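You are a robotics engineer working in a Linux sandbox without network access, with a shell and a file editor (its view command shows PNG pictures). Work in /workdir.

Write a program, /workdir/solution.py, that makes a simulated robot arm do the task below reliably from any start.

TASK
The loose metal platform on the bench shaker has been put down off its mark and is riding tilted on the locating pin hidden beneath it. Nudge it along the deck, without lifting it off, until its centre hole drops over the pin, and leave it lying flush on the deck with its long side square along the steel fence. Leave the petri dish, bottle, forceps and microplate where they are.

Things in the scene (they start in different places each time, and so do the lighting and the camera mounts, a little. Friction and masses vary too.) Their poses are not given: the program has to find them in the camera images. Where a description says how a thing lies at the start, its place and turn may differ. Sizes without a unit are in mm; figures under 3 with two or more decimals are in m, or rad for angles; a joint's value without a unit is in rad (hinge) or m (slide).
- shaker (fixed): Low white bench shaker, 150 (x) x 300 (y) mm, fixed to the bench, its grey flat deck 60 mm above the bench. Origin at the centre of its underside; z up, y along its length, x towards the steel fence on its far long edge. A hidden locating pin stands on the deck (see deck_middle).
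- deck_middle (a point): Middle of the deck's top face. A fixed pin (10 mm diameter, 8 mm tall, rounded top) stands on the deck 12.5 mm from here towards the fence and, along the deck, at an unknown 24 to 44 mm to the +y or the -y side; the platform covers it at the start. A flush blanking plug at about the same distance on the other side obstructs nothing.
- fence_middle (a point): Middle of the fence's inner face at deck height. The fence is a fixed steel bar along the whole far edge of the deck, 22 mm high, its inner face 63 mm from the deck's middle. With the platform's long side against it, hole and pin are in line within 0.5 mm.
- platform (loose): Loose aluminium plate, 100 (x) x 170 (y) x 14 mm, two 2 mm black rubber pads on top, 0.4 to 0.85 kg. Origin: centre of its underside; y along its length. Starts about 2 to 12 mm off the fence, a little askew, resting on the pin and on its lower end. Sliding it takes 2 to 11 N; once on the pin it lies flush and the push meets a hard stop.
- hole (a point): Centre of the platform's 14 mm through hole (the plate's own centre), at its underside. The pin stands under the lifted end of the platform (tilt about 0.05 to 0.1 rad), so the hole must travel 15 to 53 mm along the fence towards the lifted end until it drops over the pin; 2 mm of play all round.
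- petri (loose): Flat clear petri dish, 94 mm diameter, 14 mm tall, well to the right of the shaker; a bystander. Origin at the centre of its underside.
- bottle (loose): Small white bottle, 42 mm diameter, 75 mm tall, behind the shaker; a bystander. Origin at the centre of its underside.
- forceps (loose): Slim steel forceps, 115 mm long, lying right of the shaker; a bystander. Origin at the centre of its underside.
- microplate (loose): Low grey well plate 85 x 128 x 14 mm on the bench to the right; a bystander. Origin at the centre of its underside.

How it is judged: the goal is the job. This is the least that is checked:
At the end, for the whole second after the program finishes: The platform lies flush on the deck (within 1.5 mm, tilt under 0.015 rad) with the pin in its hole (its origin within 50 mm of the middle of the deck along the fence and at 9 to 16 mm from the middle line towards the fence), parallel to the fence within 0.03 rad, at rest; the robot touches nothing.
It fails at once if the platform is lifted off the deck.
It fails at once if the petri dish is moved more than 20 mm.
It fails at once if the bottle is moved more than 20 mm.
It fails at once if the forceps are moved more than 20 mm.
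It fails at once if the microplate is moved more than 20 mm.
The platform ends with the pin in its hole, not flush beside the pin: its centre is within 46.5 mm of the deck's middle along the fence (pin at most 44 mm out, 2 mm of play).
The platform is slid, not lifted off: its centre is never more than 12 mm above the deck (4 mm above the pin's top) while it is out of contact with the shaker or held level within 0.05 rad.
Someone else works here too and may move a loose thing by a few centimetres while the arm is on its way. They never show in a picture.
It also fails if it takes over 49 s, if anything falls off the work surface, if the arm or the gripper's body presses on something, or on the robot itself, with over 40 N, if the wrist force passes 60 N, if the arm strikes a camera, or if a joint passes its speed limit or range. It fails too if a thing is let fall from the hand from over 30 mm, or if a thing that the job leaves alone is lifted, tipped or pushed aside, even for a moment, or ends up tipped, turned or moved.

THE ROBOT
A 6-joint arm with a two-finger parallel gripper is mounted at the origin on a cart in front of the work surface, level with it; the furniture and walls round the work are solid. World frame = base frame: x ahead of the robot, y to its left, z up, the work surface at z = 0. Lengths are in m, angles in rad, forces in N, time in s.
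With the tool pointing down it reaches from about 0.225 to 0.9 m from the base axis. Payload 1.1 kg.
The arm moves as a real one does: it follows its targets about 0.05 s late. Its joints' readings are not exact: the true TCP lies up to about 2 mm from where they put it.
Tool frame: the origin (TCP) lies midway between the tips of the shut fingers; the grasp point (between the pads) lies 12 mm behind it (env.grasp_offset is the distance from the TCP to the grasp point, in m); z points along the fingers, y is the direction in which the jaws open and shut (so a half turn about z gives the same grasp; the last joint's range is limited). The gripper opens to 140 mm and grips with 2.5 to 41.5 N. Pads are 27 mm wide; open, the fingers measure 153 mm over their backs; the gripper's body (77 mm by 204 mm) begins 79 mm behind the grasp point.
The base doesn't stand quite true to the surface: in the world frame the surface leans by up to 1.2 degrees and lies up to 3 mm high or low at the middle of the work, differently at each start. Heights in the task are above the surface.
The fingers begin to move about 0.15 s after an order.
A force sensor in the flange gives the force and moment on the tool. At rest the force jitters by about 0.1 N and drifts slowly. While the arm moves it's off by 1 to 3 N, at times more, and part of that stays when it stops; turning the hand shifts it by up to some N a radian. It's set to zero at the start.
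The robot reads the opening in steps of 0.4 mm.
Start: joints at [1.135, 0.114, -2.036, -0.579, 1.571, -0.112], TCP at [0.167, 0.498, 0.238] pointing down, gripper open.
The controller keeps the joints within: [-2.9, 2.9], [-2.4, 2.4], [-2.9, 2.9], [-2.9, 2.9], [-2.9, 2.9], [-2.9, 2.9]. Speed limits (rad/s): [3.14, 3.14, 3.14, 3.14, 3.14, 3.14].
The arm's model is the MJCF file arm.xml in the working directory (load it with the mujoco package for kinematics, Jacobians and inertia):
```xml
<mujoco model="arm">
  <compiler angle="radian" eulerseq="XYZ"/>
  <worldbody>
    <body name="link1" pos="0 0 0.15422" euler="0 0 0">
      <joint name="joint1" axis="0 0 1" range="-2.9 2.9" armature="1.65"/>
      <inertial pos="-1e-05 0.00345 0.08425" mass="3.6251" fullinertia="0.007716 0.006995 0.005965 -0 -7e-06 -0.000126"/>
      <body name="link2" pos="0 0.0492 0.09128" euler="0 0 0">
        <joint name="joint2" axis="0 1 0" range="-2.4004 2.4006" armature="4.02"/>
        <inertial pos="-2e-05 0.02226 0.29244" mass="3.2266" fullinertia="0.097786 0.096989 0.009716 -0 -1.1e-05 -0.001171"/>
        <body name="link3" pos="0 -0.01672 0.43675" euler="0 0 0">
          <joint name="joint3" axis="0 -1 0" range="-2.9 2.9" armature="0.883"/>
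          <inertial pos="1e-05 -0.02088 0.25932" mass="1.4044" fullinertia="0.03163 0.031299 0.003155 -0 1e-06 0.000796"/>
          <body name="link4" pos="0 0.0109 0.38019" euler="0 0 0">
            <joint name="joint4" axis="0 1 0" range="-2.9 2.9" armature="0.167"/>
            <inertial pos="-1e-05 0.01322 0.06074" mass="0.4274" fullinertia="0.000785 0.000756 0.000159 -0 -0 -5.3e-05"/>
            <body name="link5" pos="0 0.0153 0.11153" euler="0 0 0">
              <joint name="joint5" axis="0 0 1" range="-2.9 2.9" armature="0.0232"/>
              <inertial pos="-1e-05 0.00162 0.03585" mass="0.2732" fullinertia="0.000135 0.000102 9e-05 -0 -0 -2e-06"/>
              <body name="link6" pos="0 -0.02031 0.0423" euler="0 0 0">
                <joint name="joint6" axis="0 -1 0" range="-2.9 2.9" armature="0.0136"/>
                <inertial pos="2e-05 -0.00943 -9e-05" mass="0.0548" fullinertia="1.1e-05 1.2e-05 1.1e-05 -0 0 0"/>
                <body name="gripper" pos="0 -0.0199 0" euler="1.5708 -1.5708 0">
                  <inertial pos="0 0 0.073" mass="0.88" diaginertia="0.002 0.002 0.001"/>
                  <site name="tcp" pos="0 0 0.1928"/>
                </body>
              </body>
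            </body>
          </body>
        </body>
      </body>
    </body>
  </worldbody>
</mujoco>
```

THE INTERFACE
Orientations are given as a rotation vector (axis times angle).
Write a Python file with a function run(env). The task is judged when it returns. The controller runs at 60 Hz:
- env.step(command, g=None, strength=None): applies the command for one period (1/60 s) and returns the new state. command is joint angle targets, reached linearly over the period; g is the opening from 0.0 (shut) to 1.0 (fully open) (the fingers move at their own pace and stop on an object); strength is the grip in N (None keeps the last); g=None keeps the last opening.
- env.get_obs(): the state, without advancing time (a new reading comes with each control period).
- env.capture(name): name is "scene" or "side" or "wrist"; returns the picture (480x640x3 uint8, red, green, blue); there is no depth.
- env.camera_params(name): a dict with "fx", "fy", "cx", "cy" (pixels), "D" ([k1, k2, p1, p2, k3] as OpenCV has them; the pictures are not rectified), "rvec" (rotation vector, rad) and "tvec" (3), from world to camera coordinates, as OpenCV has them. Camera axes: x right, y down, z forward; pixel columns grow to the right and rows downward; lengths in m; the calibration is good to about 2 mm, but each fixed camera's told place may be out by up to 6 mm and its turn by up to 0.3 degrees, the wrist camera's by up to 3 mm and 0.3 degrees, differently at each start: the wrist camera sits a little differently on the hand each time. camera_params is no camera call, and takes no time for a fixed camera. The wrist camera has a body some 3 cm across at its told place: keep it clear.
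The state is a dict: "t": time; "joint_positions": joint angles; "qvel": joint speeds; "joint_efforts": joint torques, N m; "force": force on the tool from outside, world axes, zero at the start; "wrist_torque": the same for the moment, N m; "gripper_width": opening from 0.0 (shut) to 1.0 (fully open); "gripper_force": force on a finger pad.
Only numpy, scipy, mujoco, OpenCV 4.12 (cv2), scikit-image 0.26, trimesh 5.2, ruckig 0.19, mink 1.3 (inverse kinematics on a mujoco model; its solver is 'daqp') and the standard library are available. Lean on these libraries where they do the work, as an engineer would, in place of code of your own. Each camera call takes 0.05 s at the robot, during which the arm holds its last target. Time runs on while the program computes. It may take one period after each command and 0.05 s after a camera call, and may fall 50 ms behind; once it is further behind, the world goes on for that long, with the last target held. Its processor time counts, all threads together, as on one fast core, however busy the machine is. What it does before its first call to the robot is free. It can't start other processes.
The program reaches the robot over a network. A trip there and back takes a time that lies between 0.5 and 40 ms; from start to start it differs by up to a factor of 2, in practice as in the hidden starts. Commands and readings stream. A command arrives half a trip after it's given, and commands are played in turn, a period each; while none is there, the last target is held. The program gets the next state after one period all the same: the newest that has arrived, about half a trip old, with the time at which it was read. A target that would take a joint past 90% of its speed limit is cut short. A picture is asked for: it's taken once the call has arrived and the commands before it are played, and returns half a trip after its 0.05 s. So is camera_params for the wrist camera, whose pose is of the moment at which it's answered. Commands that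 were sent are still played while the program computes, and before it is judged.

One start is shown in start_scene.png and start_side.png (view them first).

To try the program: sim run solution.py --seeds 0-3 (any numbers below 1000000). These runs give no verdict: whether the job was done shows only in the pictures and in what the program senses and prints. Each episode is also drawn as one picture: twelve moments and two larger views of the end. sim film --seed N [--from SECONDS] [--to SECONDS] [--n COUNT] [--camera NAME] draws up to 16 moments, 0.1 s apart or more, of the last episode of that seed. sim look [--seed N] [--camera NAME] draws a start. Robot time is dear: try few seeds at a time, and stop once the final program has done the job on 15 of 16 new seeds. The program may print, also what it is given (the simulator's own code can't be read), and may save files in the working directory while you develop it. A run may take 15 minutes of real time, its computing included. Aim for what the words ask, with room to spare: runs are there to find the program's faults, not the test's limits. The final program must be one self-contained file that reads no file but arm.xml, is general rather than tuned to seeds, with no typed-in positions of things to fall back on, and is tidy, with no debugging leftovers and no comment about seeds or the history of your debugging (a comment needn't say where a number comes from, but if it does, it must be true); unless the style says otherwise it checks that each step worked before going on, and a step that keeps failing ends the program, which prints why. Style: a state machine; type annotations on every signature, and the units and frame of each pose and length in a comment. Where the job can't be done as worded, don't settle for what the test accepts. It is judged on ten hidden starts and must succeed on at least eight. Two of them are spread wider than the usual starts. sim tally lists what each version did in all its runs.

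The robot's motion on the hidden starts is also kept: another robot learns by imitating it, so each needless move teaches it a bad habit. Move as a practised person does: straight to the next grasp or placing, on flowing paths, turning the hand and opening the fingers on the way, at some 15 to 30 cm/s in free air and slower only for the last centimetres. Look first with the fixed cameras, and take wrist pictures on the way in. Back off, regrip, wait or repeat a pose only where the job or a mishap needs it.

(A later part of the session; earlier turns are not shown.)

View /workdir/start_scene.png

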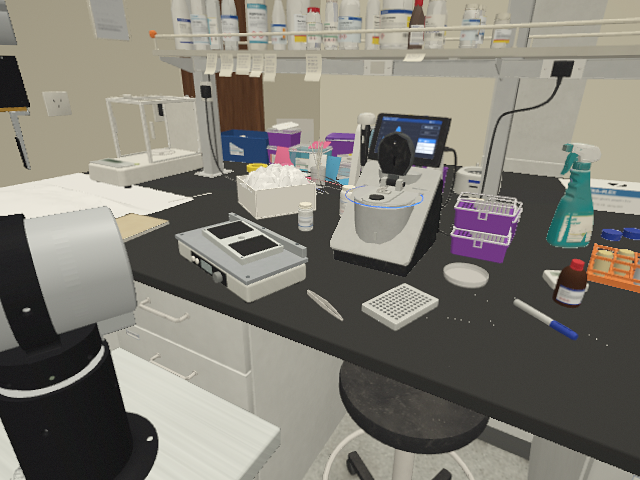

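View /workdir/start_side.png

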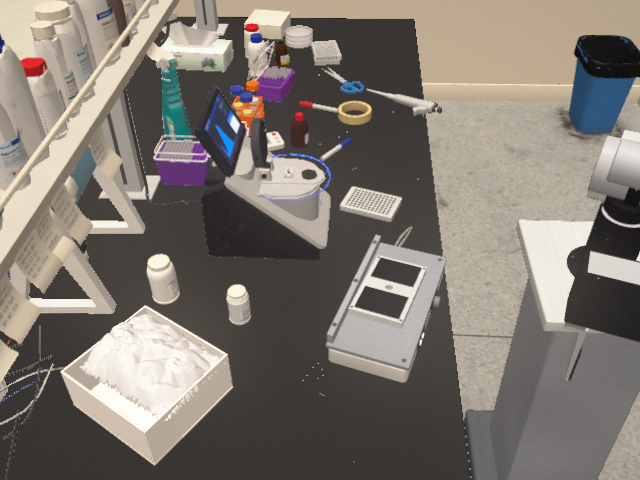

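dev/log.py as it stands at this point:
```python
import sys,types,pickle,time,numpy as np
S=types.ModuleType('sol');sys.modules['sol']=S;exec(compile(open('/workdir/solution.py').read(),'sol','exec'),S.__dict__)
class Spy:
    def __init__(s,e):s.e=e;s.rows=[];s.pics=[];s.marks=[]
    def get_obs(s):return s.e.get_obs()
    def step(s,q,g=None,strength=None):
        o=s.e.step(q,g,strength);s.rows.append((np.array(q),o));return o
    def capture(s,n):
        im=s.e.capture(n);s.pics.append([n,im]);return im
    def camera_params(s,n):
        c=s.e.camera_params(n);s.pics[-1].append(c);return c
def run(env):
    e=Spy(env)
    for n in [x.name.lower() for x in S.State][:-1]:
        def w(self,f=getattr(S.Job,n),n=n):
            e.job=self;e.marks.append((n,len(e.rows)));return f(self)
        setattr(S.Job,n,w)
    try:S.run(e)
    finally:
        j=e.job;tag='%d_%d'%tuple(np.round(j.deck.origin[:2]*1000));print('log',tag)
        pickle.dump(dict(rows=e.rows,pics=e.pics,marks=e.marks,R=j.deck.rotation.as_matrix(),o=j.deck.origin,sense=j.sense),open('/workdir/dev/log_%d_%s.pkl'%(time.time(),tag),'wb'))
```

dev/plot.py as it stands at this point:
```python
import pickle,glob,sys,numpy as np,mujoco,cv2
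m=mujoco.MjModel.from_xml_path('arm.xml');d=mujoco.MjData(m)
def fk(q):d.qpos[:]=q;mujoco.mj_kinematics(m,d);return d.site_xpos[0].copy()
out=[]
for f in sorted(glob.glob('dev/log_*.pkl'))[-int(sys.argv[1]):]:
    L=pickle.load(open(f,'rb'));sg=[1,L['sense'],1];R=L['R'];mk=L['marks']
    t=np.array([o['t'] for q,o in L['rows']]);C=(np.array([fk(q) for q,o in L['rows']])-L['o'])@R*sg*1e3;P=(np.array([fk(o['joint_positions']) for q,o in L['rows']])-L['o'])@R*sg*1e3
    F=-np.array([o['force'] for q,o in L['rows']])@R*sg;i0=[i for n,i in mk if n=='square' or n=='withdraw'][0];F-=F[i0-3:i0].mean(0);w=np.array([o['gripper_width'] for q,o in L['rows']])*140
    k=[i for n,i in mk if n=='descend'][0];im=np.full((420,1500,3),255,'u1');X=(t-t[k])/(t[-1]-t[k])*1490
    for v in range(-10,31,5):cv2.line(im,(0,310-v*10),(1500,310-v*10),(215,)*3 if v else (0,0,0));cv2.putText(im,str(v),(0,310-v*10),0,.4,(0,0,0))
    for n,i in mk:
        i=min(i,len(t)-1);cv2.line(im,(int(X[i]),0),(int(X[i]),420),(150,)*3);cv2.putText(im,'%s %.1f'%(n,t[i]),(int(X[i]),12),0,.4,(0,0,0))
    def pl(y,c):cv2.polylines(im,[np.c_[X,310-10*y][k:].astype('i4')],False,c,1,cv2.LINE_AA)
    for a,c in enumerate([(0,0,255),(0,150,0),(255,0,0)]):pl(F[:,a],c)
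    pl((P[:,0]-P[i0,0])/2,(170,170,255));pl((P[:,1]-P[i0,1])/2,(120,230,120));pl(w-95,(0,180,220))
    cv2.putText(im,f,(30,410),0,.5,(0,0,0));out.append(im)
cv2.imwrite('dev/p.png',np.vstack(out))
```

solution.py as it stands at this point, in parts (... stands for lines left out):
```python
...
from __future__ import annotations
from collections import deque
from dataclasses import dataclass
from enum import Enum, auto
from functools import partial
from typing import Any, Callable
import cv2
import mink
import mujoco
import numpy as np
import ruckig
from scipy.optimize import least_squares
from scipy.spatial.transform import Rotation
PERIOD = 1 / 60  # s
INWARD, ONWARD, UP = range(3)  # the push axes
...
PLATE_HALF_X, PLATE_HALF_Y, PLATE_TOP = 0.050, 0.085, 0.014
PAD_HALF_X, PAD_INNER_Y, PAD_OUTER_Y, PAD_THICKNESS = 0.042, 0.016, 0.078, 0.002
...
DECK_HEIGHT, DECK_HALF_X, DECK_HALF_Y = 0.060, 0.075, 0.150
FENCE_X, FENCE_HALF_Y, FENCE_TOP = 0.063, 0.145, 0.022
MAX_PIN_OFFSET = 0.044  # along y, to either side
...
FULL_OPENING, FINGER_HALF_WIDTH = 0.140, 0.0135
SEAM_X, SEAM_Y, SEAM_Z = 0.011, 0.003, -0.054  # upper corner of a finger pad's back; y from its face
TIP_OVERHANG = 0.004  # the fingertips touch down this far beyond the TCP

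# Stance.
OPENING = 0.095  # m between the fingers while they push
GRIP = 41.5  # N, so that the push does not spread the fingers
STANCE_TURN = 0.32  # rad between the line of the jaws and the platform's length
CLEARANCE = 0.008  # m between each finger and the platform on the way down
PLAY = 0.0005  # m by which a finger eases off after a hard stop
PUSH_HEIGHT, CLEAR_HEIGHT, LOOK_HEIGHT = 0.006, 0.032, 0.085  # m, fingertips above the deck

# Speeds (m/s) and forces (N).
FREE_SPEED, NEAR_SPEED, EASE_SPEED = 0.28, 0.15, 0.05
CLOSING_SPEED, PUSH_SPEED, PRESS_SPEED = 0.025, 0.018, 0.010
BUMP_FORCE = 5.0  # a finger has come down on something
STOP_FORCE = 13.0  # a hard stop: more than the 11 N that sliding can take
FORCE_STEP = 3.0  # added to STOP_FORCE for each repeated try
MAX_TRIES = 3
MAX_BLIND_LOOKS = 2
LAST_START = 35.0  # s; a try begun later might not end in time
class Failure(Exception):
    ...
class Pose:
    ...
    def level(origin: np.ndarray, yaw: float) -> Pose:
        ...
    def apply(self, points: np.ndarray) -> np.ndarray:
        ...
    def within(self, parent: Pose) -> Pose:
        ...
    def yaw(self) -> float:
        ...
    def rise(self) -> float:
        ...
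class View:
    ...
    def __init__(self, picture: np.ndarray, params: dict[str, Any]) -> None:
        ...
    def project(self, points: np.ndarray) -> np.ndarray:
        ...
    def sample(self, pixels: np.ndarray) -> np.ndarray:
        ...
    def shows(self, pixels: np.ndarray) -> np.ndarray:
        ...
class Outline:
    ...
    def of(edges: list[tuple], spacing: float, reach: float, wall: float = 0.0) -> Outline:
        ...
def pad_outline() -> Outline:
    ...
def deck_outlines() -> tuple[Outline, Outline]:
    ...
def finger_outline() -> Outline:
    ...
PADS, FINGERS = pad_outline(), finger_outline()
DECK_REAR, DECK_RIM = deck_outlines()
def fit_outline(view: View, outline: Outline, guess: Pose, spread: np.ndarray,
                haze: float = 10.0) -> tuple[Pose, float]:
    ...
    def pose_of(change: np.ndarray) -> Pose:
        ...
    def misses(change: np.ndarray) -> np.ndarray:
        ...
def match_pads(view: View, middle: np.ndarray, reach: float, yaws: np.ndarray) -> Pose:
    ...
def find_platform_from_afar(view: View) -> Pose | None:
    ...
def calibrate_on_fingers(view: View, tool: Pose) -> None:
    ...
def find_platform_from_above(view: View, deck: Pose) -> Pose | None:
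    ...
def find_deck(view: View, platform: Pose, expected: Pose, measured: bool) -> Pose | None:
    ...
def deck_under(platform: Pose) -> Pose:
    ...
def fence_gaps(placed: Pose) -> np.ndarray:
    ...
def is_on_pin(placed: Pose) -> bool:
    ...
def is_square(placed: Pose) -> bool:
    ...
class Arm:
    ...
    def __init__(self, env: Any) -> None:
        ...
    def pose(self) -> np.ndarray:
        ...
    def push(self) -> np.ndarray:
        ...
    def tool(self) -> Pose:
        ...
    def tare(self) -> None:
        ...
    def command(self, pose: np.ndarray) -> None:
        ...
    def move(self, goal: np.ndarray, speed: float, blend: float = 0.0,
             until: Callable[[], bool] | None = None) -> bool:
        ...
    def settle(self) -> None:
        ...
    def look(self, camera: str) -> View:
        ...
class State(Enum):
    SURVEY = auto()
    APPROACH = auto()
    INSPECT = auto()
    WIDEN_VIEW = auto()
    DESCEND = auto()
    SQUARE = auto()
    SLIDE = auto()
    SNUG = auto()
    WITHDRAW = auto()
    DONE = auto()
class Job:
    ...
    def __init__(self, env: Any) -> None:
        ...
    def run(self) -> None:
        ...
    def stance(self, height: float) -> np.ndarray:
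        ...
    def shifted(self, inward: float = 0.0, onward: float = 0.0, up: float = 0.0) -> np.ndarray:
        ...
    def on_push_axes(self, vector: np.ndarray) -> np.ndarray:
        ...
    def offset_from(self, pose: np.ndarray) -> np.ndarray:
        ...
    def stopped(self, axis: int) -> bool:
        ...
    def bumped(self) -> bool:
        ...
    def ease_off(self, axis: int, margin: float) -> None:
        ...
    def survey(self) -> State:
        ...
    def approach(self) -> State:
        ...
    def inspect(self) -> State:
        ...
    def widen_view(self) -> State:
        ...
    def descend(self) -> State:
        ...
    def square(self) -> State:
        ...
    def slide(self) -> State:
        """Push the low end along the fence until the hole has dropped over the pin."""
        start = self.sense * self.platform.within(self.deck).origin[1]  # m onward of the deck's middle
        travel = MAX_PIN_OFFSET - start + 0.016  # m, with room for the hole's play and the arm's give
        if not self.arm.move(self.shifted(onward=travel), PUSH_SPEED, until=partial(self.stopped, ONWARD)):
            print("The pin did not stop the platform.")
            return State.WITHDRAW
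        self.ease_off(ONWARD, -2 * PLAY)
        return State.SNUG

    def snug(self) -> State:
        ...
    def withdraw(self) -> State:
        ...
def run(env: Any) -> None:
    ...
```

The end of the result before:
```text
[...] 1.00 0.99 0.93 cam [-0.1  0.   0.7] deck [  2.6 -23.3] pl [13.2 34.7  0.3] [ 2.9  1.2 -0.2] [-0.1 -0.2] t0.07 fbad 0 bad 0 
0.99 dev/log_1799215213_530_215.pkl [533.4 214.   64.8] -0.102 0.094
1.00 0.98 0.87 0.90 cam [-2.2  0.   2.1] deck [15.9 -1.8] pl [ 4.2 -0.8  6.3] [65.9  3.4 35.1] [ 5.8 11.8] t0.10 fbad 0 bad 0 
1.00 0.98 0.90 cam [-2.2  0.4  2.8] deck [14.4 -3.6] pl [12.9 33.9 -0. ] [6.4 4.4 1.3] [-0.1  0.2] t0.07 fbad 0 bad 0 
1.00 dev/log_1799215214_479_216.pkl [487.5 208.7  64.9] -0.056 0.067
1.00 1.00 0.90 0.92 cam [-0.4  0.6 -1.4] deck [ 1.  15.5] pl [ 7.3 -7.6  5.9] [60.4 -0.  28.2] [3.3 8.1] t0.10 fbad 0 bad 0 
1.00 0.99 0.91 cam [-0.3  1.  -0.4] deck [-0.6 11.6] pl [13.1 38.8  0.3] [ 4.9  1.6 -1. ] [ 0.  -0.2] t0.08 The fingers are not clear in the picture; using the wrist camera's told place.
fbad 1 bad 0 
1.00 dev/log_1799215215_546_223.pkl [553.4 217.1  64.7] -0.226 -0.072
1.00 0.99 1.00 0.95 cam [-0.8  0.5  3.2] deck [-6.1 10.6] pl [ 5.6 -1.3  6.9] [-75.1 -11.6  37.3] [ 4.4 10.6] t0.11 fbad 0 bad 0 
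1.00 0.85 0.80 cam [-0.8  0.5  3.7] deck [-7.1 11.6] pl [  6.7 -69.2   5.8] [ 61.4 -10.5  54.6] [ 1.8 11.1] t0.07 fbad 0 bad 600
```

```bash
cd /workdir; sim run dev/log.py --seeds 4,5,8,11 | grep -v drawn; python dev/plot.py 4
```

View /workdir/dev/p.png

```text
seed 4: ran (11.09 s)
  peaks (forces smoothed over 0.04 s; joint_speed as a share of its limit): {'wrist_N': 20.8, 'joint_speed': 0.24}
  printed:
    Try 1: tilt -0.073 rad, -1.4 mm along the deck, up to 10.6 mm off the fence.
    Platform seated: tilt -0.004 rad, -28.6 mm along the deck, up to 0.0 mm off the fence.
    log 545_223
seed 5: ran (11.76 s, 0.05 s of it while the program computed)
  peaks (forces smoothed over 0.04 s; joint_speed as a share of its limit): {'wrist_N': 23.12, 'joint_speed': 0.19}
  printed:
    Try 1: tilt +0.064 rad, -0.8 mm along the deck, up to 11.8 mm off the fence.
    Platform seated: tilt -0.000 rad, +33.7 mm along the deck, up to -0.1 mm off the fence.
    log 528_215
seed 8: ran (11.53 s, 0.14 s of it while the program computed)
  peaks (forces smoothed over 0.04 s; joint_speed as a share of its limit): {'wrist_N': 23.5, 'joint_speed': 0.22}
  printed:
    Try 1: tilt -0.070 rad, -5.2 mm along the deck, up to 10.5 mm off the fence.
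    Platform seated: tilt -0.008 rad, -43.9 mm along the deck, up to -0.0 mm off the fence.
    log 439_219
seed 11: ran (11.62 s, 0.06 s of it while the program computed)
  peaks (forces smoothed over 0.04 s; joint_speed as a share of its limit): {'wrist_N': 21.22, 'joint_speed': 0.24}
  printed:
    Try 1: tilt -0.077 rad, +2.5 mm along the deck, up to 10.1 mm off the fence.
    Platform seated: tilt -0.004 rad, -27.3 mm along the deck, up to 0.2 mm off the fence.
    log 481_201
4 run
```

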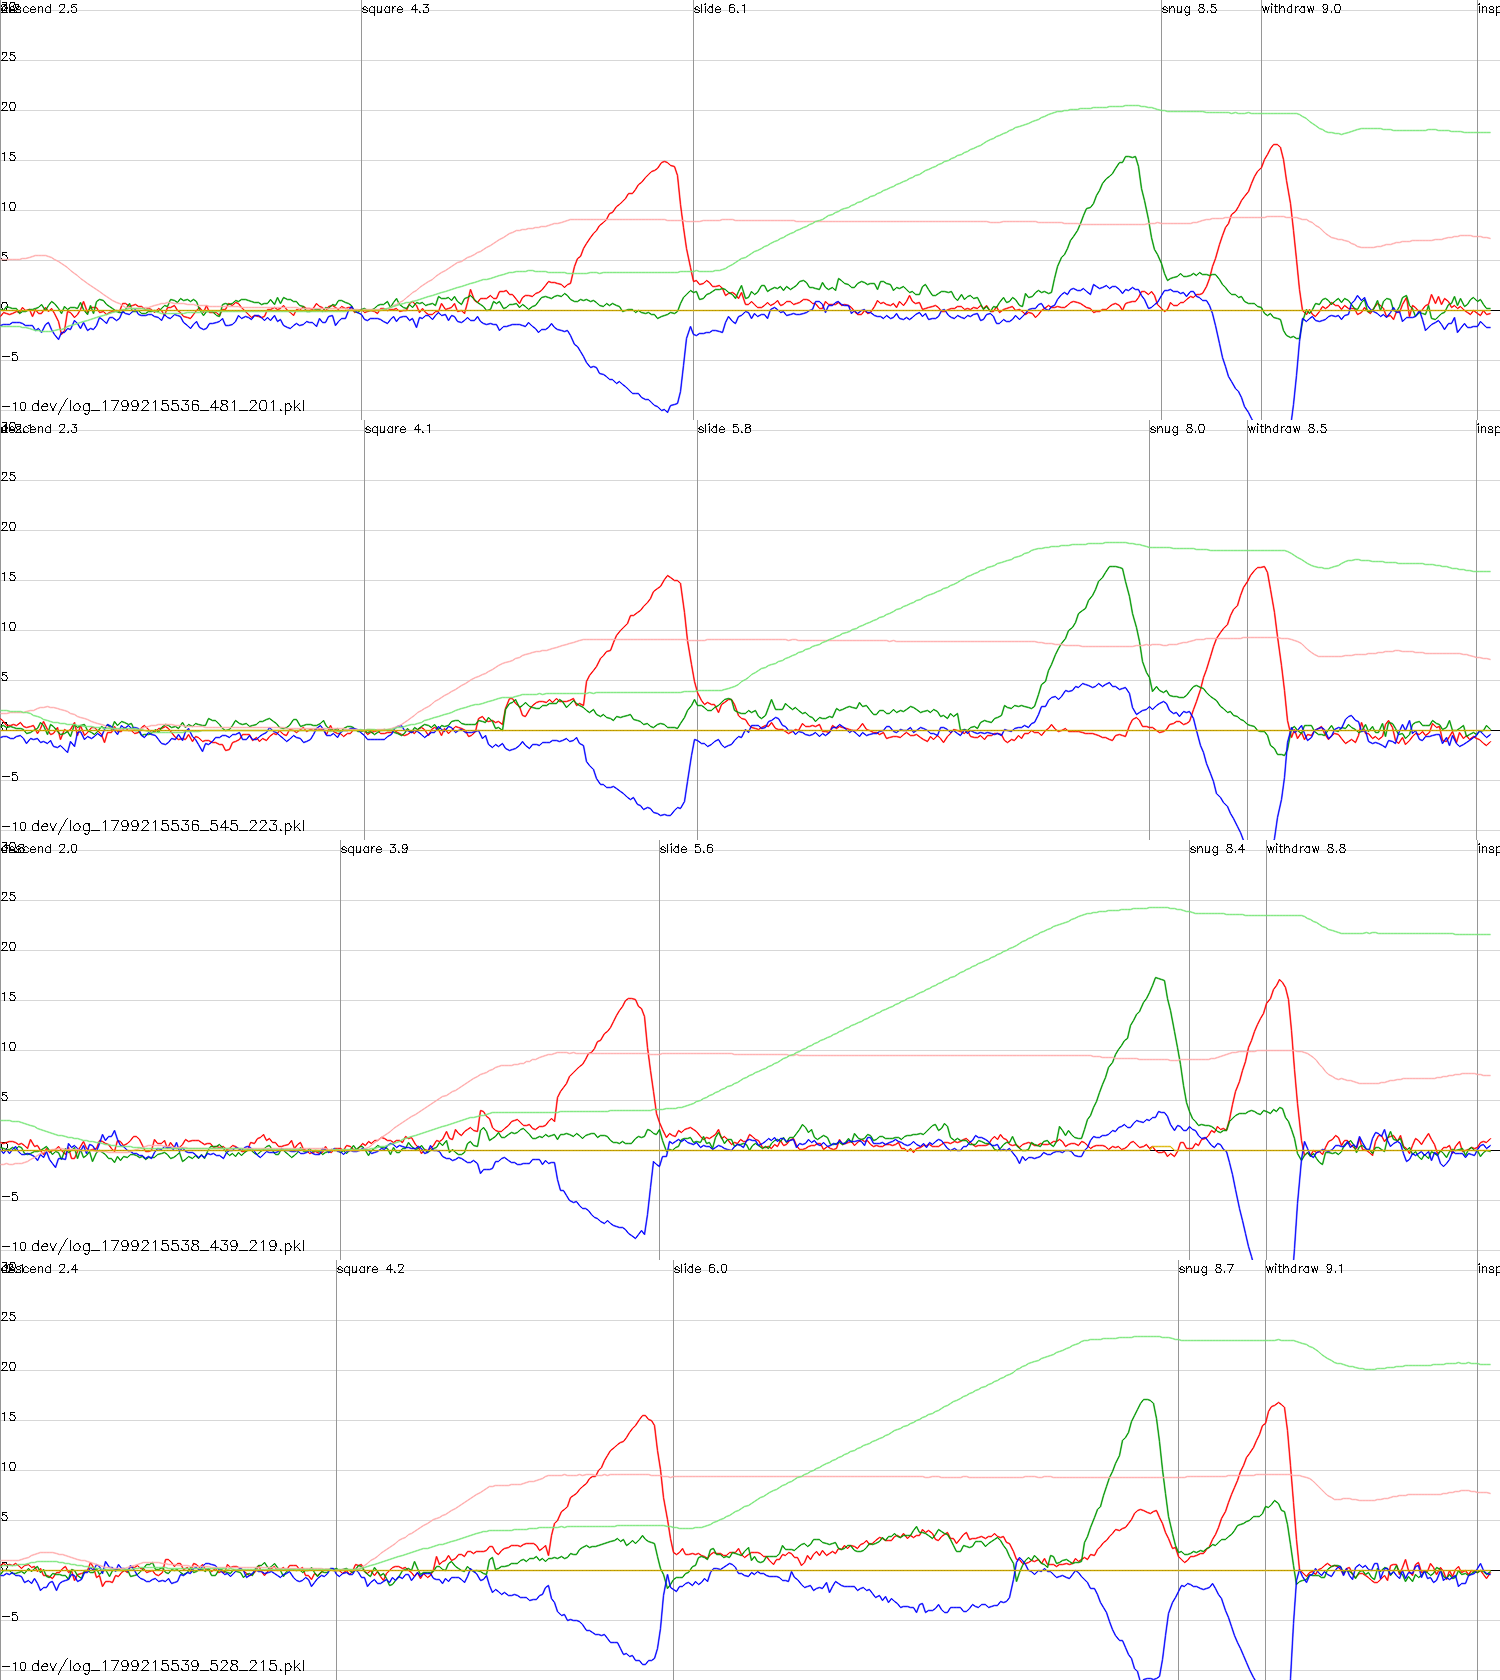

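```bash
cd /workdir; sed -i 's/^PLAY = 0.0005/PLAY = 0.001/; s/ease_off(ONWARD, -2 \* PLAY)/ease_off(ONWARD, -PLAY)/' solution.py
cat > dev/fault.py <<'E'
exec(open('/workdir/dev/log.py').read())
s0=S.Job.survey;d0=S.Job.descend
def survey(j):
    r=s0(j);j.platform=S.Pose(j.platform.origin+[-.02,.03,0],j.platform.rotation);j.deck=S.deck_under(j.platform);j.sense*=-1;return r
def descend(j):
    if j.tries==1:j.platform=S.Pose(j.platform.apply(np.array([.02,0,0])),j.platform.rotation)
    return d0(j)
S.Job.survey=survey;S.Job.descend=descend
E
sim run dev/fault.py --seeds 13,14 | grep -v drawn; cat solution.py
```

```text
seed 13: ran (16.39 s, 0.05 s of it while the program computed)
  peaks (forces smoothed over 0.04 s; joint_speed as a share of its limit): {'wrist_N': 28.52, 'joint_speed': 0.3}
  printed:
    Try 1: tilt +0.051 rad, -6.2 mm along the deck, up to 15.5 mm off the fence.
    A finger came down on the platform.
    Try 2: tilt +0.061 rad, -5.7 mm along the deck, up to 11.9 mm off the fence.
    Platform seated: tilt -0.000 rad, +45.1 mm along the deck, up to -0.1 mm off the fence.
    log 561_345
seed 14: ran (15.39 s, 0.12 s of it while the program computed)
  peaks (forces smoothed over 0.04 s; joint_speed as a share of its limit): {'wrist_N': 27.7, 'joint_speed': 0.29}
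  printed:
    Try 1: tilt +0.046 rad, +1.9 mm along the deck, up to 9.4 mm off the fence.
    A finger came down on the platform.
    Try 2: tilt +0.068 rad, +3.2 mm along the deck, up to 11.7 mm off the fence.
    Platform seated: tilt -0.001 rad, +37.2 mm along the deck, up to 0.0 mm off the fence.
    log 466_315
2 run
"""Seat the loose shaker platform on its locating pin.

The open hand is set down across the platform's low, near corner: one finger behind the
low end, the other beside the middle of the long side. From that one stance it squares
the platform on the fence, slides it along the fence until the pin stops it, and leaves.

Units: m, rad, N, s; pixels where said. Frames:
  world     the robot's base: x ahead, y left, z up.
  deck      origin at the middle of the deck's top, x towards the fence, z up.
  platform  origin at the centre of its underside, y along its length, z up.
  tool      origin at the TCP, z along the fingers, y along the jaws' travel.
The push axes are the deck's: inward (towards the fence), onward (towards the pin) and up.
A hand pose is (x, y, z, yaw): the TCP in the world frame, the fingers pointing down and
the tool's x axis at yaw from the world's.
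"""
from __future__ import annotations

from collections import deque
from dataclasses import dataclass
from enum import Enum, auto
from functools import partial
from typing import Any, Callable

import cv2
import mink
import mujoco
import numpy as np
import ruckig
from scipy.optimize import least_squares
from scipy.spatial.transform import Rotation

PERIOD = 1 / 60  # s
INWARD, ONWARD, UP = range(3)  # the push axes

# Platform (m, platform frame).
PLATE_HALF_X, PLATE_HALF_Y, PLATE_TOP = 0.050, 0.085, 0.014
PAD_HALF_X, PAD_INNER_Y, PAD_OUTER_Y, PAD_THICKNESS = 0.042, 0.016, 0.078, 0.002

# Shaker (m, deck frame, except DECK_HEIGHT, which is above the bench).
DECK_HEIGHT, DECK_HALF_X, DECK_HALF_Y = 0.060, 0.075, 0.150
FENCE_X, FENCE_HALF_Y, FENCE_TOP = 0.063, 0.145, 0.022
MAX_PIN_OFFSET = 0.044  # along y, to either side

# Hand (m, tool frame), the seam and the overhang as measured with the wrist camera and by touch.
FULL_OPENING, FINGER_HALF_WIDTH = 0.140, 0.0135
SEAM_X, SEAM_Y, SEAM_Z = 0.011, 0.003, -0.054  # upper corner of a finger pad's back; y from its face
TIP_OVERHANG = 0.004  # the fingertips touch down this far beyond the TCP

# Stance.
OPENING = 0.095  # m between the fingers while they push
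GRIP = 41.5  # N, so that the push does not spread the fingers
STANCE_TURN = 0.32  # rad between the line of the jaws and the platform's length
CLEARANCE = 0.008  # m between each finger and the platform on the way down
PLAY = 0.001  # m by which a finger eases off after a hard stop
PUSH_HEIGHT, CLEAR_HEIGHT, LOOK_HEIGHT = 0.006, 0.032, 0.085  # m, fingertips above the deck

# Speeds (m/s) and forces (N).
FREE_SPEED, NEAR_SPEED, EASE_SPEED = 0.28, 0.15, 0.05
CLOSING_SPEED, PUSH_SPEED, PRESS_SPEED = 0.025, 0.018, 0.010
BUMP_FORCE = 5.0  # a finger has come down on something
STOP_FORCE = 13.0  # a hard stop: more than the 11 N that sliding can take
FORCE_STEP = 3.0  # added to STOP_FORCE for each repeated try

MAX_TRIES = 3
MAX_BLIND_LOOKS = 2
LAST_START = 35.0  # s; a try begun later might not end in time


class Failure(Exception):
    """A step that cannot be completed; the message says why."""


# ---------------------------------------------------------------- perception

@dataclass(frozen=True)
class Pose:
    """A body's origin (m) and rotation in a parent frame, the world unless said."""
    origin: np.ndarray
    rotation: Rotation

    @staticmethod
    def level(origin: np.ndarray, yaw: float) -> Pose:
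        return Pose(np.asarray(origin, float), Rotation.from_rotvec([0.0, 0.0, yaw]))

    def apply(self, points: np.ndarray) -> np.ndarray:
        """Points (m) from the body's frame into the parent frame."""
        return self.rotation.apply(points) + self.origin

    def within(self, parent: Pose) -> Pose:
        """This world pose in the frame of another body."""
        back = parent.rotation.inv()
        return Pose(back.apply(self.origin - parent.origin), back * self.rotation)

    @property
    def yaw(self) -> float:
        """Turn about the parent's z axis (rad)."""
        length = self.rotation.apply([0.0, 1.0, 0.0])
        return float(np.arctan2(-length[0], length[1]))

    @property
    def rise(self) -> float:
        """Slope of the body's y axis (rad), positive with its +y end lifted."""
        return float(np.arcsin(self.rotation.apply([0.0, 1.0, 0.0])[2]))


class View:
    """A grey picture with its calibration."""

    def __init__(self, picture: np.ndarray, params: dict[str, Any]) -> None:
        grey = cv2.cvtColor(picture, cv2.COLOR_RGB2GRAY).astype(np.float32)
        self.grey = cv2.GaussianBlur(grey, (0, 0), 0.8)
        self.matrix = np.array([[params["fx"], 0, params["cx"]], [0, params["fy"], params["cy"]], [0, 0, 1]])
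        self.distortion = params["D"]
        self.to_camera = Rotation.from_rotvec(params["rvec"])
        self.eye = -self.to_camera.inv().apply(params["tvec"])  # m, world frame

    def project(self, points: np.ndarray) -> np.ndarray:
        """Pixels of N x 3 points (m, world frame)."""
        return cv2.projectPoints(points - self.eye, self.to_camera.as_rotvec(), np.zeros(3),
                                 self.matrix, self.distortion)[0].reshape(-1, 2)

    def sample(self, pixels: np.ndarray) -> np.ndarray:
        """Grey values at an M x N x 2 grid of pixels; the border is continued outwards."""
        return cv2.remap(self.grey, pixels.astype(np.float32), None, cv2.INTER_LINEAR,
                         borderMode=cv2.BORDER_REPLICATE)

    def shows(self, pixels: np.ndarray) -> np.ndarray:
        """Which of N x 2 pixels lie inside the picture."""
        return np.all((pixels > 3) & (pixels < np.array(self.grey.shape[::-1]) - 4), axis=1)


@dataclass(frozen=True)
class Outline:
    """Points on a body's visible edges (m, body frame)."""
    points: np.ndarray
    tangents: np.ndarray  # unit vectors along each edge
    bright: np.ndarray  # unit vectors across each edge, towards its brighter side
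    reach: float  # m to each side within which an edge is first sought
    wall: float  # m, height of a dark wall under each edge, facing the bright side

    @staticmethod
    def of(edges: list[tuple], spacing: float, reach: float, wall: float = 0.0) -> Outline:
        """Sample edges, each (start, end, direction of the bright side), every spacing (m)."""
        rows = []
        for start, end, bright in edges:
            along = np.subtract(end, start)
            length = np.linalg.norm(along)
            rows += [(start + share * along, along / length, bright)
                     for share in np.linspace(0.07, 0.93, int(length / spacing))]
        return Outline(*np.array(rows).transpose(1, 0, 2), reach, wall)


def pad_outline() -> Outline:
    """The rims of the two black pads (platform frame)."""
    x, z, edges = PAD_HALF_X, PLATE_TOP + PAD_THICKNESS, []
    for low, high in ((PAD_INNER_Y, PAD_OUTER_Y), (-PAD_OUTER_Y, -PAD_INNER_Y)):
        edges += [((-x, low, z), (-x, high, z), (-1, 0, 0)), ((x, low, z), (x, high, z), (1, 0, 0)),
                  ((-x, low, z), (x, low, z), (0, -1, 0)), ((-x, high, z), (x, high, z), (0, 1, 0))]
    return Outline.of(edges, spacing=0.005, reach=0.014, wall=PAD_THICKNESS)


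def deck_outlines() -> tuple[Outline, Outline]:
    """The deck's rim (deck frame): the part to seek it by, and the whole to refine it with.

    The near edge is left out of the first, as it may be seen against the floor, not the dark bench.
    """
    x, y = DECK_HALF_X, DECK_HALF_Y
    rear = [((x, -FENCE_HALF_Y, FENCE_TOP), (x, FENCE_HALF_Y, FENCE_TOP), (-1, 0, 0)),
            ((-x, -y, 0), (FENCE_X, -y, 0), (0, 1, 0)), ((-x, y, 0), (FENCE_X, y, 0), (0, -1, 0))]
    near = [((-x, -y, 0), (-x, y, 0), (1, 0, 0))]
    return Outline.of(rear, spacing=0.005, reach=0.038), Outline.of(rear + near, spacing=0.007, reach=0.005)


def finger_outline() -> Outline:
    """The seams between each finger and its black pad, with the jaws at OPENING (tool frame)."""
    edges = []
    for side in (-1, 1):
        y = side * (OPENING / 2 + SEAM_Y)
        edges += [((SEAM_X, y, -0.003), (SEAM_X, y, SEAM_Z), (0, side, 0)),
                  ((SEAM_X, y, SEAM_Z), (-SEAM_X, y, SEAM_Z), (0, side, 0))]
    return Outline.of(edges, spacing=0.002, reach=0.006)


PADS, FINGERS = pad_outline(), finger_outline()
DECK_REAR, DECK_RIM = deck_outlines()


def fit_outline(view: View, outline: Outline, guess: Pose, spread: np.ndarray,
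                haze: float = 10.0) -> tuple[Pose, float]:
    """Refine a world pose until the outline lies on the picture's edges.

    spread is the guess's uncertainty: x, y, z (m, world) and turns about its own axes (rad).
    Edges are first chosen by brightness ratio, with haze (grey levels) added to both sides:
    the less haze, the more an edge against black is favoured.
    Returns the pose and the share of the outline's points in view that lie on an edge.
    """
    def pose_of(change: np.ndarray) -> Pose:
        return Pose(guess.origin + change[:3], guess.rotation * Rotation.from_rotvec(change[3:]))

    def misses(change: np.ndarray) -> np.ndarray:
        return np.sum((view.project(pose_of(change).apply(points)) - found) * across, axis=1)[usable]

    eye = guess.rotation.inv().apply(view.eye - guess.origin)  # m, body frame
    points = outline.points.copy()
    points[np.sum((eye - points) * outline.bright, axis=1) > 0, 2] -= outline.wall
    steps = np.linspace(-1.0, 1.0, 81)
    change = np.zeros(6)
    for narrowing, leniency, by_ratio in ((1.0, 0.3, True), (0.4, 0.15, True), (0.1, 0.15, False)):
        pose = pose_of(change)
        pixels = view.project(pose.apply(points))
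        along = view.project(pose.apply(points + 0.001 * outline.tangents)) - pixels
        sideways = view.project(pose.apply(points + 0.001 * outline.bright)) - pixels
        across = along[:, ::-1] * [1, -1] / np.linalg.norm(along, axis=1, keepdims=True)
        per_metre = 1000 * np.sum(sideways * across, axis=1)
        across *= np.sign(per_metre)[:, None]
        span = np.maximum(np.abs(per_metre) * outline.reach * narrowing, 2.5)  # pixels
        scan = pixels[:, None] + (span[:, None] * steps)[..., None] * across[:, None]
        grey = cv2.blur(view.sample(scan), (5, 1))
        slope = np.gradient(grey, steps, axis=1) / span[:, None]  # grey levels per pixel
        best = np.arange(len(points)), np.argmax(slope / (grey + haze) if by_ratio else slope, axis=1)
        found = scan[best]
        usable = view.shows(pixels) & view.shows(found) & (slope[best] > 4.0)
        if usable.sum() < 20:
            return guess, 0.0
        tolerance = leniency * span[usable]  # pixels; larger misses count as outliers
        change = least_squares(lambda c: np.r_[np.arctan(misses(c) / tolerance), c / spread], change,
                               method="lm", x_scale=spread, ftol=1e-3).x
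    return pose_of(change), float(np.sum(np.abs(misses(change)) < 1.2) / view.shows(pixels).sum())


def match_pads(view: View, middle: np.ndarray, reach: float, yaws: np.ndarray) -> Pose:
    """Rough world pose of the platform, sought within reach (m) of middle (world x, y)."""
    cell, half = 0.004, 24  # m per cell of the view from above; cells to each side in the template
    height = DECK_HEIGHT + 0.005  # m, world z of the platform's origin
    offsets = cell * np.arange(-int(reach / cell) - half, int(reach / cell) + half + 1)
    x, y = np.meshgrid(middle[0] + offsets, middle[1] + offsets, indexing="ij")
    plane = np.c_[x.ravel(), y.ravel(), np.full(x.size, height + PLATE_TOP)]
    above = view.sample(view.project(plane).reshape(*x.shape, 2))
    u, v = cell * np.mgrid[-half:half + 1, -half:half + 1]
    candidates = []
    for yaw in yaws:
        wide, long = np.abs(u * np.cos(yaw) + v * np.sin(yaw)), np.abs(v * np.cos(yaw) - u * np.sin(yaw))
        plate = (wide < PLATE_HALF_X) & (long < PLATE_HALF_Y)
        pads = (wide < PAD_HALF_X) & (long > PAD_INNER_Y) & (long < PAD_OUTER_Y)
        metal = plate & ~pads
        template = (metal / metal.sum() - pads / pads.sum()).astype(np.float32)
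        _, contrast, _, (column, row) = cv2.minMaxLoc(cv2.matchTemplate(above, template, cv2.TM_CCORR))
        candidates.append((contrast, x[row + half, 0], y[0, column + half], yaw))
    _, best_x, best_y, best_yaw = max(candidates)
    return Pose.level([best_x, best_y, height], best_yaw)


def find_platform_from_afar(view: View) -> Pose | None:
    """The platform's world pose from a fixed camera, sought over the bench ahead of the arm."""
    guess = match_pads(view, np.array([0.55, 0.10]), 0.32, np.arange(-0.8, 0.81, 0.08))
    pose, support = fit_outline(view, PADS, guess, np.array([0.05, 0.05, 0.0005, 0.1, 0.01, 0.2]))
    return pose if support > 0.6 else None


def calibrate_on_fingers(view: View, tool: Pose) -> None:
    """Correct the wrist camera's place so that it sees the fingers at the tool's world pose."""
    spread = np.array([0.01, 0.01, 0.01, 0.001, 0.001, 0.001])
    for haze in (50.0, 10.0, 500.0):
        seen, support = fit_outline(view, FINGERS, tool, spread, haze)
        if support > 0.92:
            view.eye = view.eye - (seen.origin - tool.origin)
            return
    print("The fingers are not clear in the picture; using the wrist camera's told place.")


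def find_platform_from_above(view: View, deck: Pose) -> Pose | None:
    """The platform's world pose from a wrist picture, sought around the deck's world pose."""
    guess = match_pads(view, deck.origin[:2], 0.08, deck.yaw + np.arange(-0.3, 0.31, 0.06))
    pose, support = fit_outline(view, PADS, guess, np.array([0.05, 0.05, 0.02, 0.2, 0.1, 0.2]))
    return pose if support > 0.6 else None


def find_deck(view: View, platform: Pose, expected: Pose, measured: bool) -> Pose | None:
    """The deck's world pose from a wrist picture; once measured, it is only refined."""
    spread = np.array([0.05, 0.05, 0.003, 0.015, 0.01, 0.2])
    if measured:
        return fit_outline(view, DECK_RIM, expected, spread)[0]
    under = deck_under(platform)
    for guess in (Pose.level([*expected.origin[:2], under.origin[2]], expected.yaw), under):
        deck, support = fit_outline(view, DECK_REAR, guess, spread)
        placed = platform.within(deck)
        if support > 0.7 and fence_gaps(placed).min() > -0.003 and -0.003 < placed.origin[2] < 0.012:
            return fit_outline(view, DECK_RIM, Pose.level(deck.origin, deck.yaw), spread)[0]
    return None


def deck_under(platform: Pose) -> Pose:
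    """Rough world pose of the deck: the platform starts near its middle, its low end resting on it."""
    return Pose.level(platform.origin - [0.0, 0.0, PLATE_HALF_Y * abs(platform.rise)], platform.yaw)


def fence_gaps(placed: Pose) -> np.ndarray:
    """Gaps (m) from the fence to the platform's two far corners, given its pose in the deck frame."""
    corners = np.array([[PLATE_HALF_X, -PLATE_HALF_Y, 0.0], [PLATE_HALF_X, PLATE_HALF_Y, 0.0]])
    return FENCE_X - placed.apply(corners)[:, 0]


def is_on_pin(placed: Pose) -> bool:
    """Whether the platform, at this pose in the deck frame, is flush where it must cover the pin."""
    flush = abs(placed.rise) < 0.02 and abs(placed.origin[2]) < 0.003
    return flush and abs(placed.origin[1]) < MAX_PIN_OFFSET + 0.004


def is_square(placed: Pose) -> bool:
    """Whether the platform, at this pose in the deck frame, lies along the fence."""
    return bool(fence_gaps(placed).max() < 0.002)


# -------------------------------------------------------------------- motion

class Arm:
    """Jerk-limited straight moves of the downward hand, with force sensing."""

    def __init__(self, env: Any) -> None:
        self.env = env
        model = mujoco.MjModel.from_xml_path("arm.xml")
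        self.commanded, self.measured = mink.Configuration(model), mink.Configuration(model)
        self.task = mink.FrameTask("tcp", "site", position_cost=1.0, orientation_cost=0.5)
        self.planner = ruckig.Ruckig(4, PERIOD)
        self.plan, self.next = ruckig.InputParameter(4), ruckig.OutputParameter(4)
        self.plan.synchronization = ruckig.Synchronization.Phase
        self.state = env.get_obs()
        self.commanded.update(self.state["joint_positions"])
        heading = self.tool.rotation.apply([1.0, 0.0, 0.0])
        self.plan.current_position = [*self.tool.origin, np.arctan2(heading[1], heading[0])]
        self.readings = deque([self.state["force"]], maxlen=3)  # N, world axes
        self.zero = np.zeros(3)  # N, world axes

    @property
    def pose(self) -> np.ndarray:
        """The hand pose last commanded."""
        return np.array(self.plan.current_position)

    @property
    def push(self) -> np.ndarray:
        """Force of the hand on the world since the last tare (N, world axes)."""
        return self.zero - np.mean(self.readings, axis=0)

    @property
    def tool(self) -> Pose:
        """The tool's world pose by the joints' readings; under load it falls short of the command."""
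        self.measured.update(self.state["joint_positions"])
        tcp = self.measured.get_transform_frame_to_world("tcp", "site")
        return Pose(tcp.translation(), Rotation.from_matrix(tcp.rotation().as_matrix()))

    def tare(self) -> None:
        self.zero = np.mean(self.readings, axis=0)

    def command(self, pose: np.ndarray) -> None:
        """Send a hand pose for one period."""
        down = mink.SO3.from_z_radians(pose[3]) @ mink.SO3.from_x_radians(np.pi)
        self.task.set_target(mink.SE3.from_rotation_and_translation(down, pose[:3]))
        for _ in range(2):
            step = mink.solve_ik(self.commanded, [self.task], 1.0, "daqp", damping=1e-6)
            self.commanded.integrate_inplace(step, 1.0)
        self.state = self.env.step(self.commanded.q.copy(), OPENING / FULL_OPENING, GRIP)
        self.readings.append(self.state["force"])

    def move(self, goal: np.ndarray, speed: float, blend: float = 0.0,
             until: Callable[[], bool] | None = None) -> bool:
        """Head for a hand pose at speed (m/s); True if `until` cut the move short.

        With a blend (m) it returns that far from the goal, and the next move flows on from there.
        """
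        way = np.abs(goal[:3] - self.pose[:3])
        shares = np.maximum(way / max(np.linalg.norm(way), 1e-9), 0.3)
        self.plan.target_position = goal
        self.plan.max_velocity = [*(speed * shares), 1.2]
        self.plan.max_acceleration = [0.7, 0.7, 0.7, 3.0]
        self.plan.max_jerk = [6.0 if speed > EASE_SPEED else 20.0] * 3 + [20.0]  # brisker in contact
        while True:
            result = self.planner.update(self.plan, self.next)
            self.next.pass_to_input(self.plan)
            self.command(self.pose)
            if until is not None and until():
                return True
            if result != ruckig.Result.Working or np.linalg.norm(goal[:3] - self.pose[:3]) < blend:
                return False

    def settle(self) -> None:
        """Let the arm, which runs a little late, catch up with its target."""
        for _ in range(5):
            self.command(self.pose)

    def look(self, camera: str) -> View:
        return View(self.env.capture(camera), self.env.camera_params(camera))


# ------------------------------------------------------------------- the job

class State(Enum):
    SURVEY = auto()
    APPROACH = auto()
    INSPECT = auto()
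    WIDEN_VIEW = auto()
    DESCEND = auto()
    SQUARE = auto()
    SLIDE = auto()
    SNUG = auto()
    WITHDRAW = auto()
    DONE = auto()


class Job:
    """The state machine; each state's method returns the next state."""

    def __init__(self, env: Any) -> None:
        self.arm = Arm(env)
        self.platform: Pose  # world frame, as last seen
        self.deck: Pose  # world frame
        self.sense = 1.0  # +1 if the platform must travel towards the deck's +y, else -1
        self.tries = 0
        self.blind_looks = 0

    def run(self) -> None:
        steps = {State.SURVEY: self.survey, State.APPROACH: self.approach, State.INSPECT: self.inspect,
                 State.WIDEN_VIEW: self.widen_view, State.DESCEND: self.descend, State.SQUARE: self.square,
                 State.SLIDE: self.slide, State.SNUG: self.snug, State.WITHDRAW: self.withdraw}
        state = State.SURVEY
        while state is not State.DONE:
            state = steps[state]()

    def stance(self, height: float) -> np.ndarray:
        """Hand pose across the low, near corner with the fingertips at height (m) above the deck."""
        sin, cos = np.sin(STANCE_TURN), np.cos(STANCE_TURN)
        # m, platform frame; the pushing edges of the fingers lie OPENING apart, one on each face.
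        x = -PLATE_HALF_X - CLEARANCE + OPENING / 2 * sin - FINGER_HALF_WIDTH * cos
        y = -PLATE_HALF_Y - CLEARANCE + OPENING / 2 * cos - FINGER_HALF_WIDTH * sin
        spot = self.platform.within(self.deck).apply(np.array([x, self.sense * y, PLATE_TOP]))  # m, deck frame
        return np.r_[self.deck.apply(np.r_[spot[:2], height + TIP_OVERHANG]),
                     self.platform.yaw + self.sense * STANCE_TURN]

    def shifted(self, inward: float = 0.0, onward: float = 0.0, up: float = 0.0) -> np.ndarray:
        """The commanded hand pose shifted (m) along the push axes."""
        return self.arm.pose + np.r_[self.deck.rotation.apply([inward, self.sense * onward, up]), 0.0]

    def on_push_axes(self, vector: np.ndarray) -> np.ndarray:
        """A world vector's components along the push axes."""
        return self.deck.rotation.inv().apply(vector) * [1.0, self.sense, 1.0]

    def offset_from(self, pose: np.ndarray) -> np.ndarray:
        """How far the hand really is from a hand pose (m, push axes)."""
        return self.on_push_axes(self.arm.tool.origin - pose[:3])

    def stopped(self, axis: int) -> bool:
        """Whether the hand has met a hard stop along a push axis, or is jammed in any direction."""
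        limit = STOP_FORCE + FORCE_STEP * (self.tries - 1)  # N
        return self.on_push_axes(self.arm.push)[axis] > limit or np.linalg.norm(self.arm.push) > 1.4 * limit

    def bumped(self) -> bool:
        return -self.on_push_axes(self.arm.push)[UP] > BUMP_FORCE

    def ease_off(self, axis: int, margin: float) -> None:
        """Take the load off along a push axis: go to where the hand really is, plus margin (m)."""
        shift = np.zeros(3)  # m, push axes
        shift[axis] = self.offset_from(self.arm.pose)[axis] + margin
        self.arm.move(self.shifted(*shift), EASE_SPEED, blend=0.0001)

    def survey(self) -> State:
        """Find the platform and its lifted end with a fixed camera."""
        for camera in ("side", "scene"):
            platform = find_platform_from_afar(self.arm.look(camera))
            if platform is not None:
                self.platform, self.deck = platform, deck_under(platform)
                self.sense = float(np.copysign(1.0, platform.rise))
                return State.APPROACH
        raise Failure("neither fixed camera shows the platform")

    def approach(self) -> State:
        """Travel to above the stance, turning the hand and setting the jaws on the way."""
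        self.arm.move(self.stance(LOOK_HEIGHT), FREE_SPEED)
        return State.INSPECT

    def inspect(self) -> State:
        """Measure the platform on the deck with the wrist camera and decide what is left to do."""
        self.arm.settle()
        view = self.arm.look("wrist")
        calibrate_on_fingers(view, self.arm.tool)
        platform = find_platform_from_above(view, self.deck)
        deck = None if platform is None else find_deck(view, platform, self.deck, measured=self.tries > 0)
        if deck is None:
            return State.WIDEN_VIEW
        self.platform, self.deck = platform, deck
        placed = self.platform.within(self.deck)
        report = (f"tilt {placed.rise:+.3f} rad, {1000 * placed.origin[1]:+.1f} mm along the deck, "
                  f"up to {1000 * fence_gaps(placed).max():.1f} mm off the fence")
        if is_on_pin(placed) and is_square(placed):
            print(f"Platform seated: {report}.")
            return State.DONE
        if self.tries >= MAX_TRIES or self.arm.state["t"] > LAST_START:
            raise Failure(f"the platform is not seated after {self.tries} tries: {report}")
        if not is_on_pin(placed):
            self.sense = float(np.copysign(1.0, placed.rise))
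        self.tries += 1
        print(f"Try {self.tries}: {report}.")
        return State.DESCEND

    def widen_view(self) -> State:
        """Rise so that the wrist camera takes in more of the shaker."""
        self.blind_looks += 1
        if self.blind_looks > MAX_BLIND_LOOKS:
            raise Failure("the wrist camera does not show the platform on the deck")
        self.arm.move(self.shifted(up=0.04), NEAR_SPEED)
        return State.INSPECT

    def descend(self) -> State:
        """Lower the fingers on either side of the low, near corner."""
        goal = self.stance(PUSH_HEIGHT)
        self.arm.move(self.stance(CLEAR_HEIGHT), NEAR_SPEED, blend=0.004)
        self.arm.tare()
        if not self.arm.move(goal, CLOSING_SPEED, until=self.bumped):
            self.arm.settle()
        if self.bumped():
            on_deck = self.offset_from(goal)[UP] < 0.004
            print(f"A finger came down on {'the deck' if on_deck else 'the platform'}.")
            self.ease_off(UP, 0.004)
            if not on_deck:
                self.arm.move(self.stance(LOOK_HEIGHT), NEAR_SPEED)
                return State.INSPECT
            self.arm.settle()
        self.arm.tare()
        return State.SQUARE

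    def square(self) -> State:
        """Close in on both faces and push the long side against the fence."""
        gap = fence_gaps(self.platform.within(self.deck)).mean()  # m
        goal = self.shifted(CLEARANCE + gap, CLEARANCE)
        at_fence = partial(self.stopped, INWARD)
        stopped = (self.arm.move(goal, CLOSING_SPEED, blend=0.001, until=at_fence)
                   or self.arm.move(self.shifted(inward=0.016), PRESS_SPEED, until=at_fence))
        if not stopped or self.offset_from(goal)[INWARD] < -0.005:
            print("The platform did not meet the fence where it should.")
            return State.WITHDRAW
        self.ease_off(INWARD, -PLAY)
        return State.SLIDE

    def slide(self) -> State:
        """Push the low end along the fence until the hole has dropped over the pin."""
        start = self.sense * self.platform.within(self.deck).origin[1]  # m onward of the deck's middle
        travel = MAX_PIN_OFFSET - start + 0.016  # m, with room for the hole's play and the arm's give
        if not self.arm.move(self.shifted(onward=travel), PUSH_SPEED, until=partial(self.stopped, ONWARD)):
            print("The pin did not stop the platform.")
            return State.WITHDRAW
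        self.ease_off(ONWARD, -PLAY)
        return State.SNUG

    def snug(self) -> State:
        """Close the play left between the seated platform and the fence."""
        self.arm.move(self.shifted(inward=0.008), PRESS_SPEED, until=partial(self.stopped, INWARD))
        return State.WITHDRAW

    def withdraw(self) -> State:
        """Draw both fingers off the platform, then rise."""
        self.arm.move(self.shifted(-0.009, -0.005), EASE_SPEED, blend=0.001)
        self.arm.move(self.shifted(up=LOOK_HEIGHT - PUSH_HEIGHT), NEAR_SPEED)
        return State.INSPECT


def run(env: Any) -> None:
    try:
        Job(env).run()
    except Failure as reason:
        print(f"Stopped: {reason}")
```

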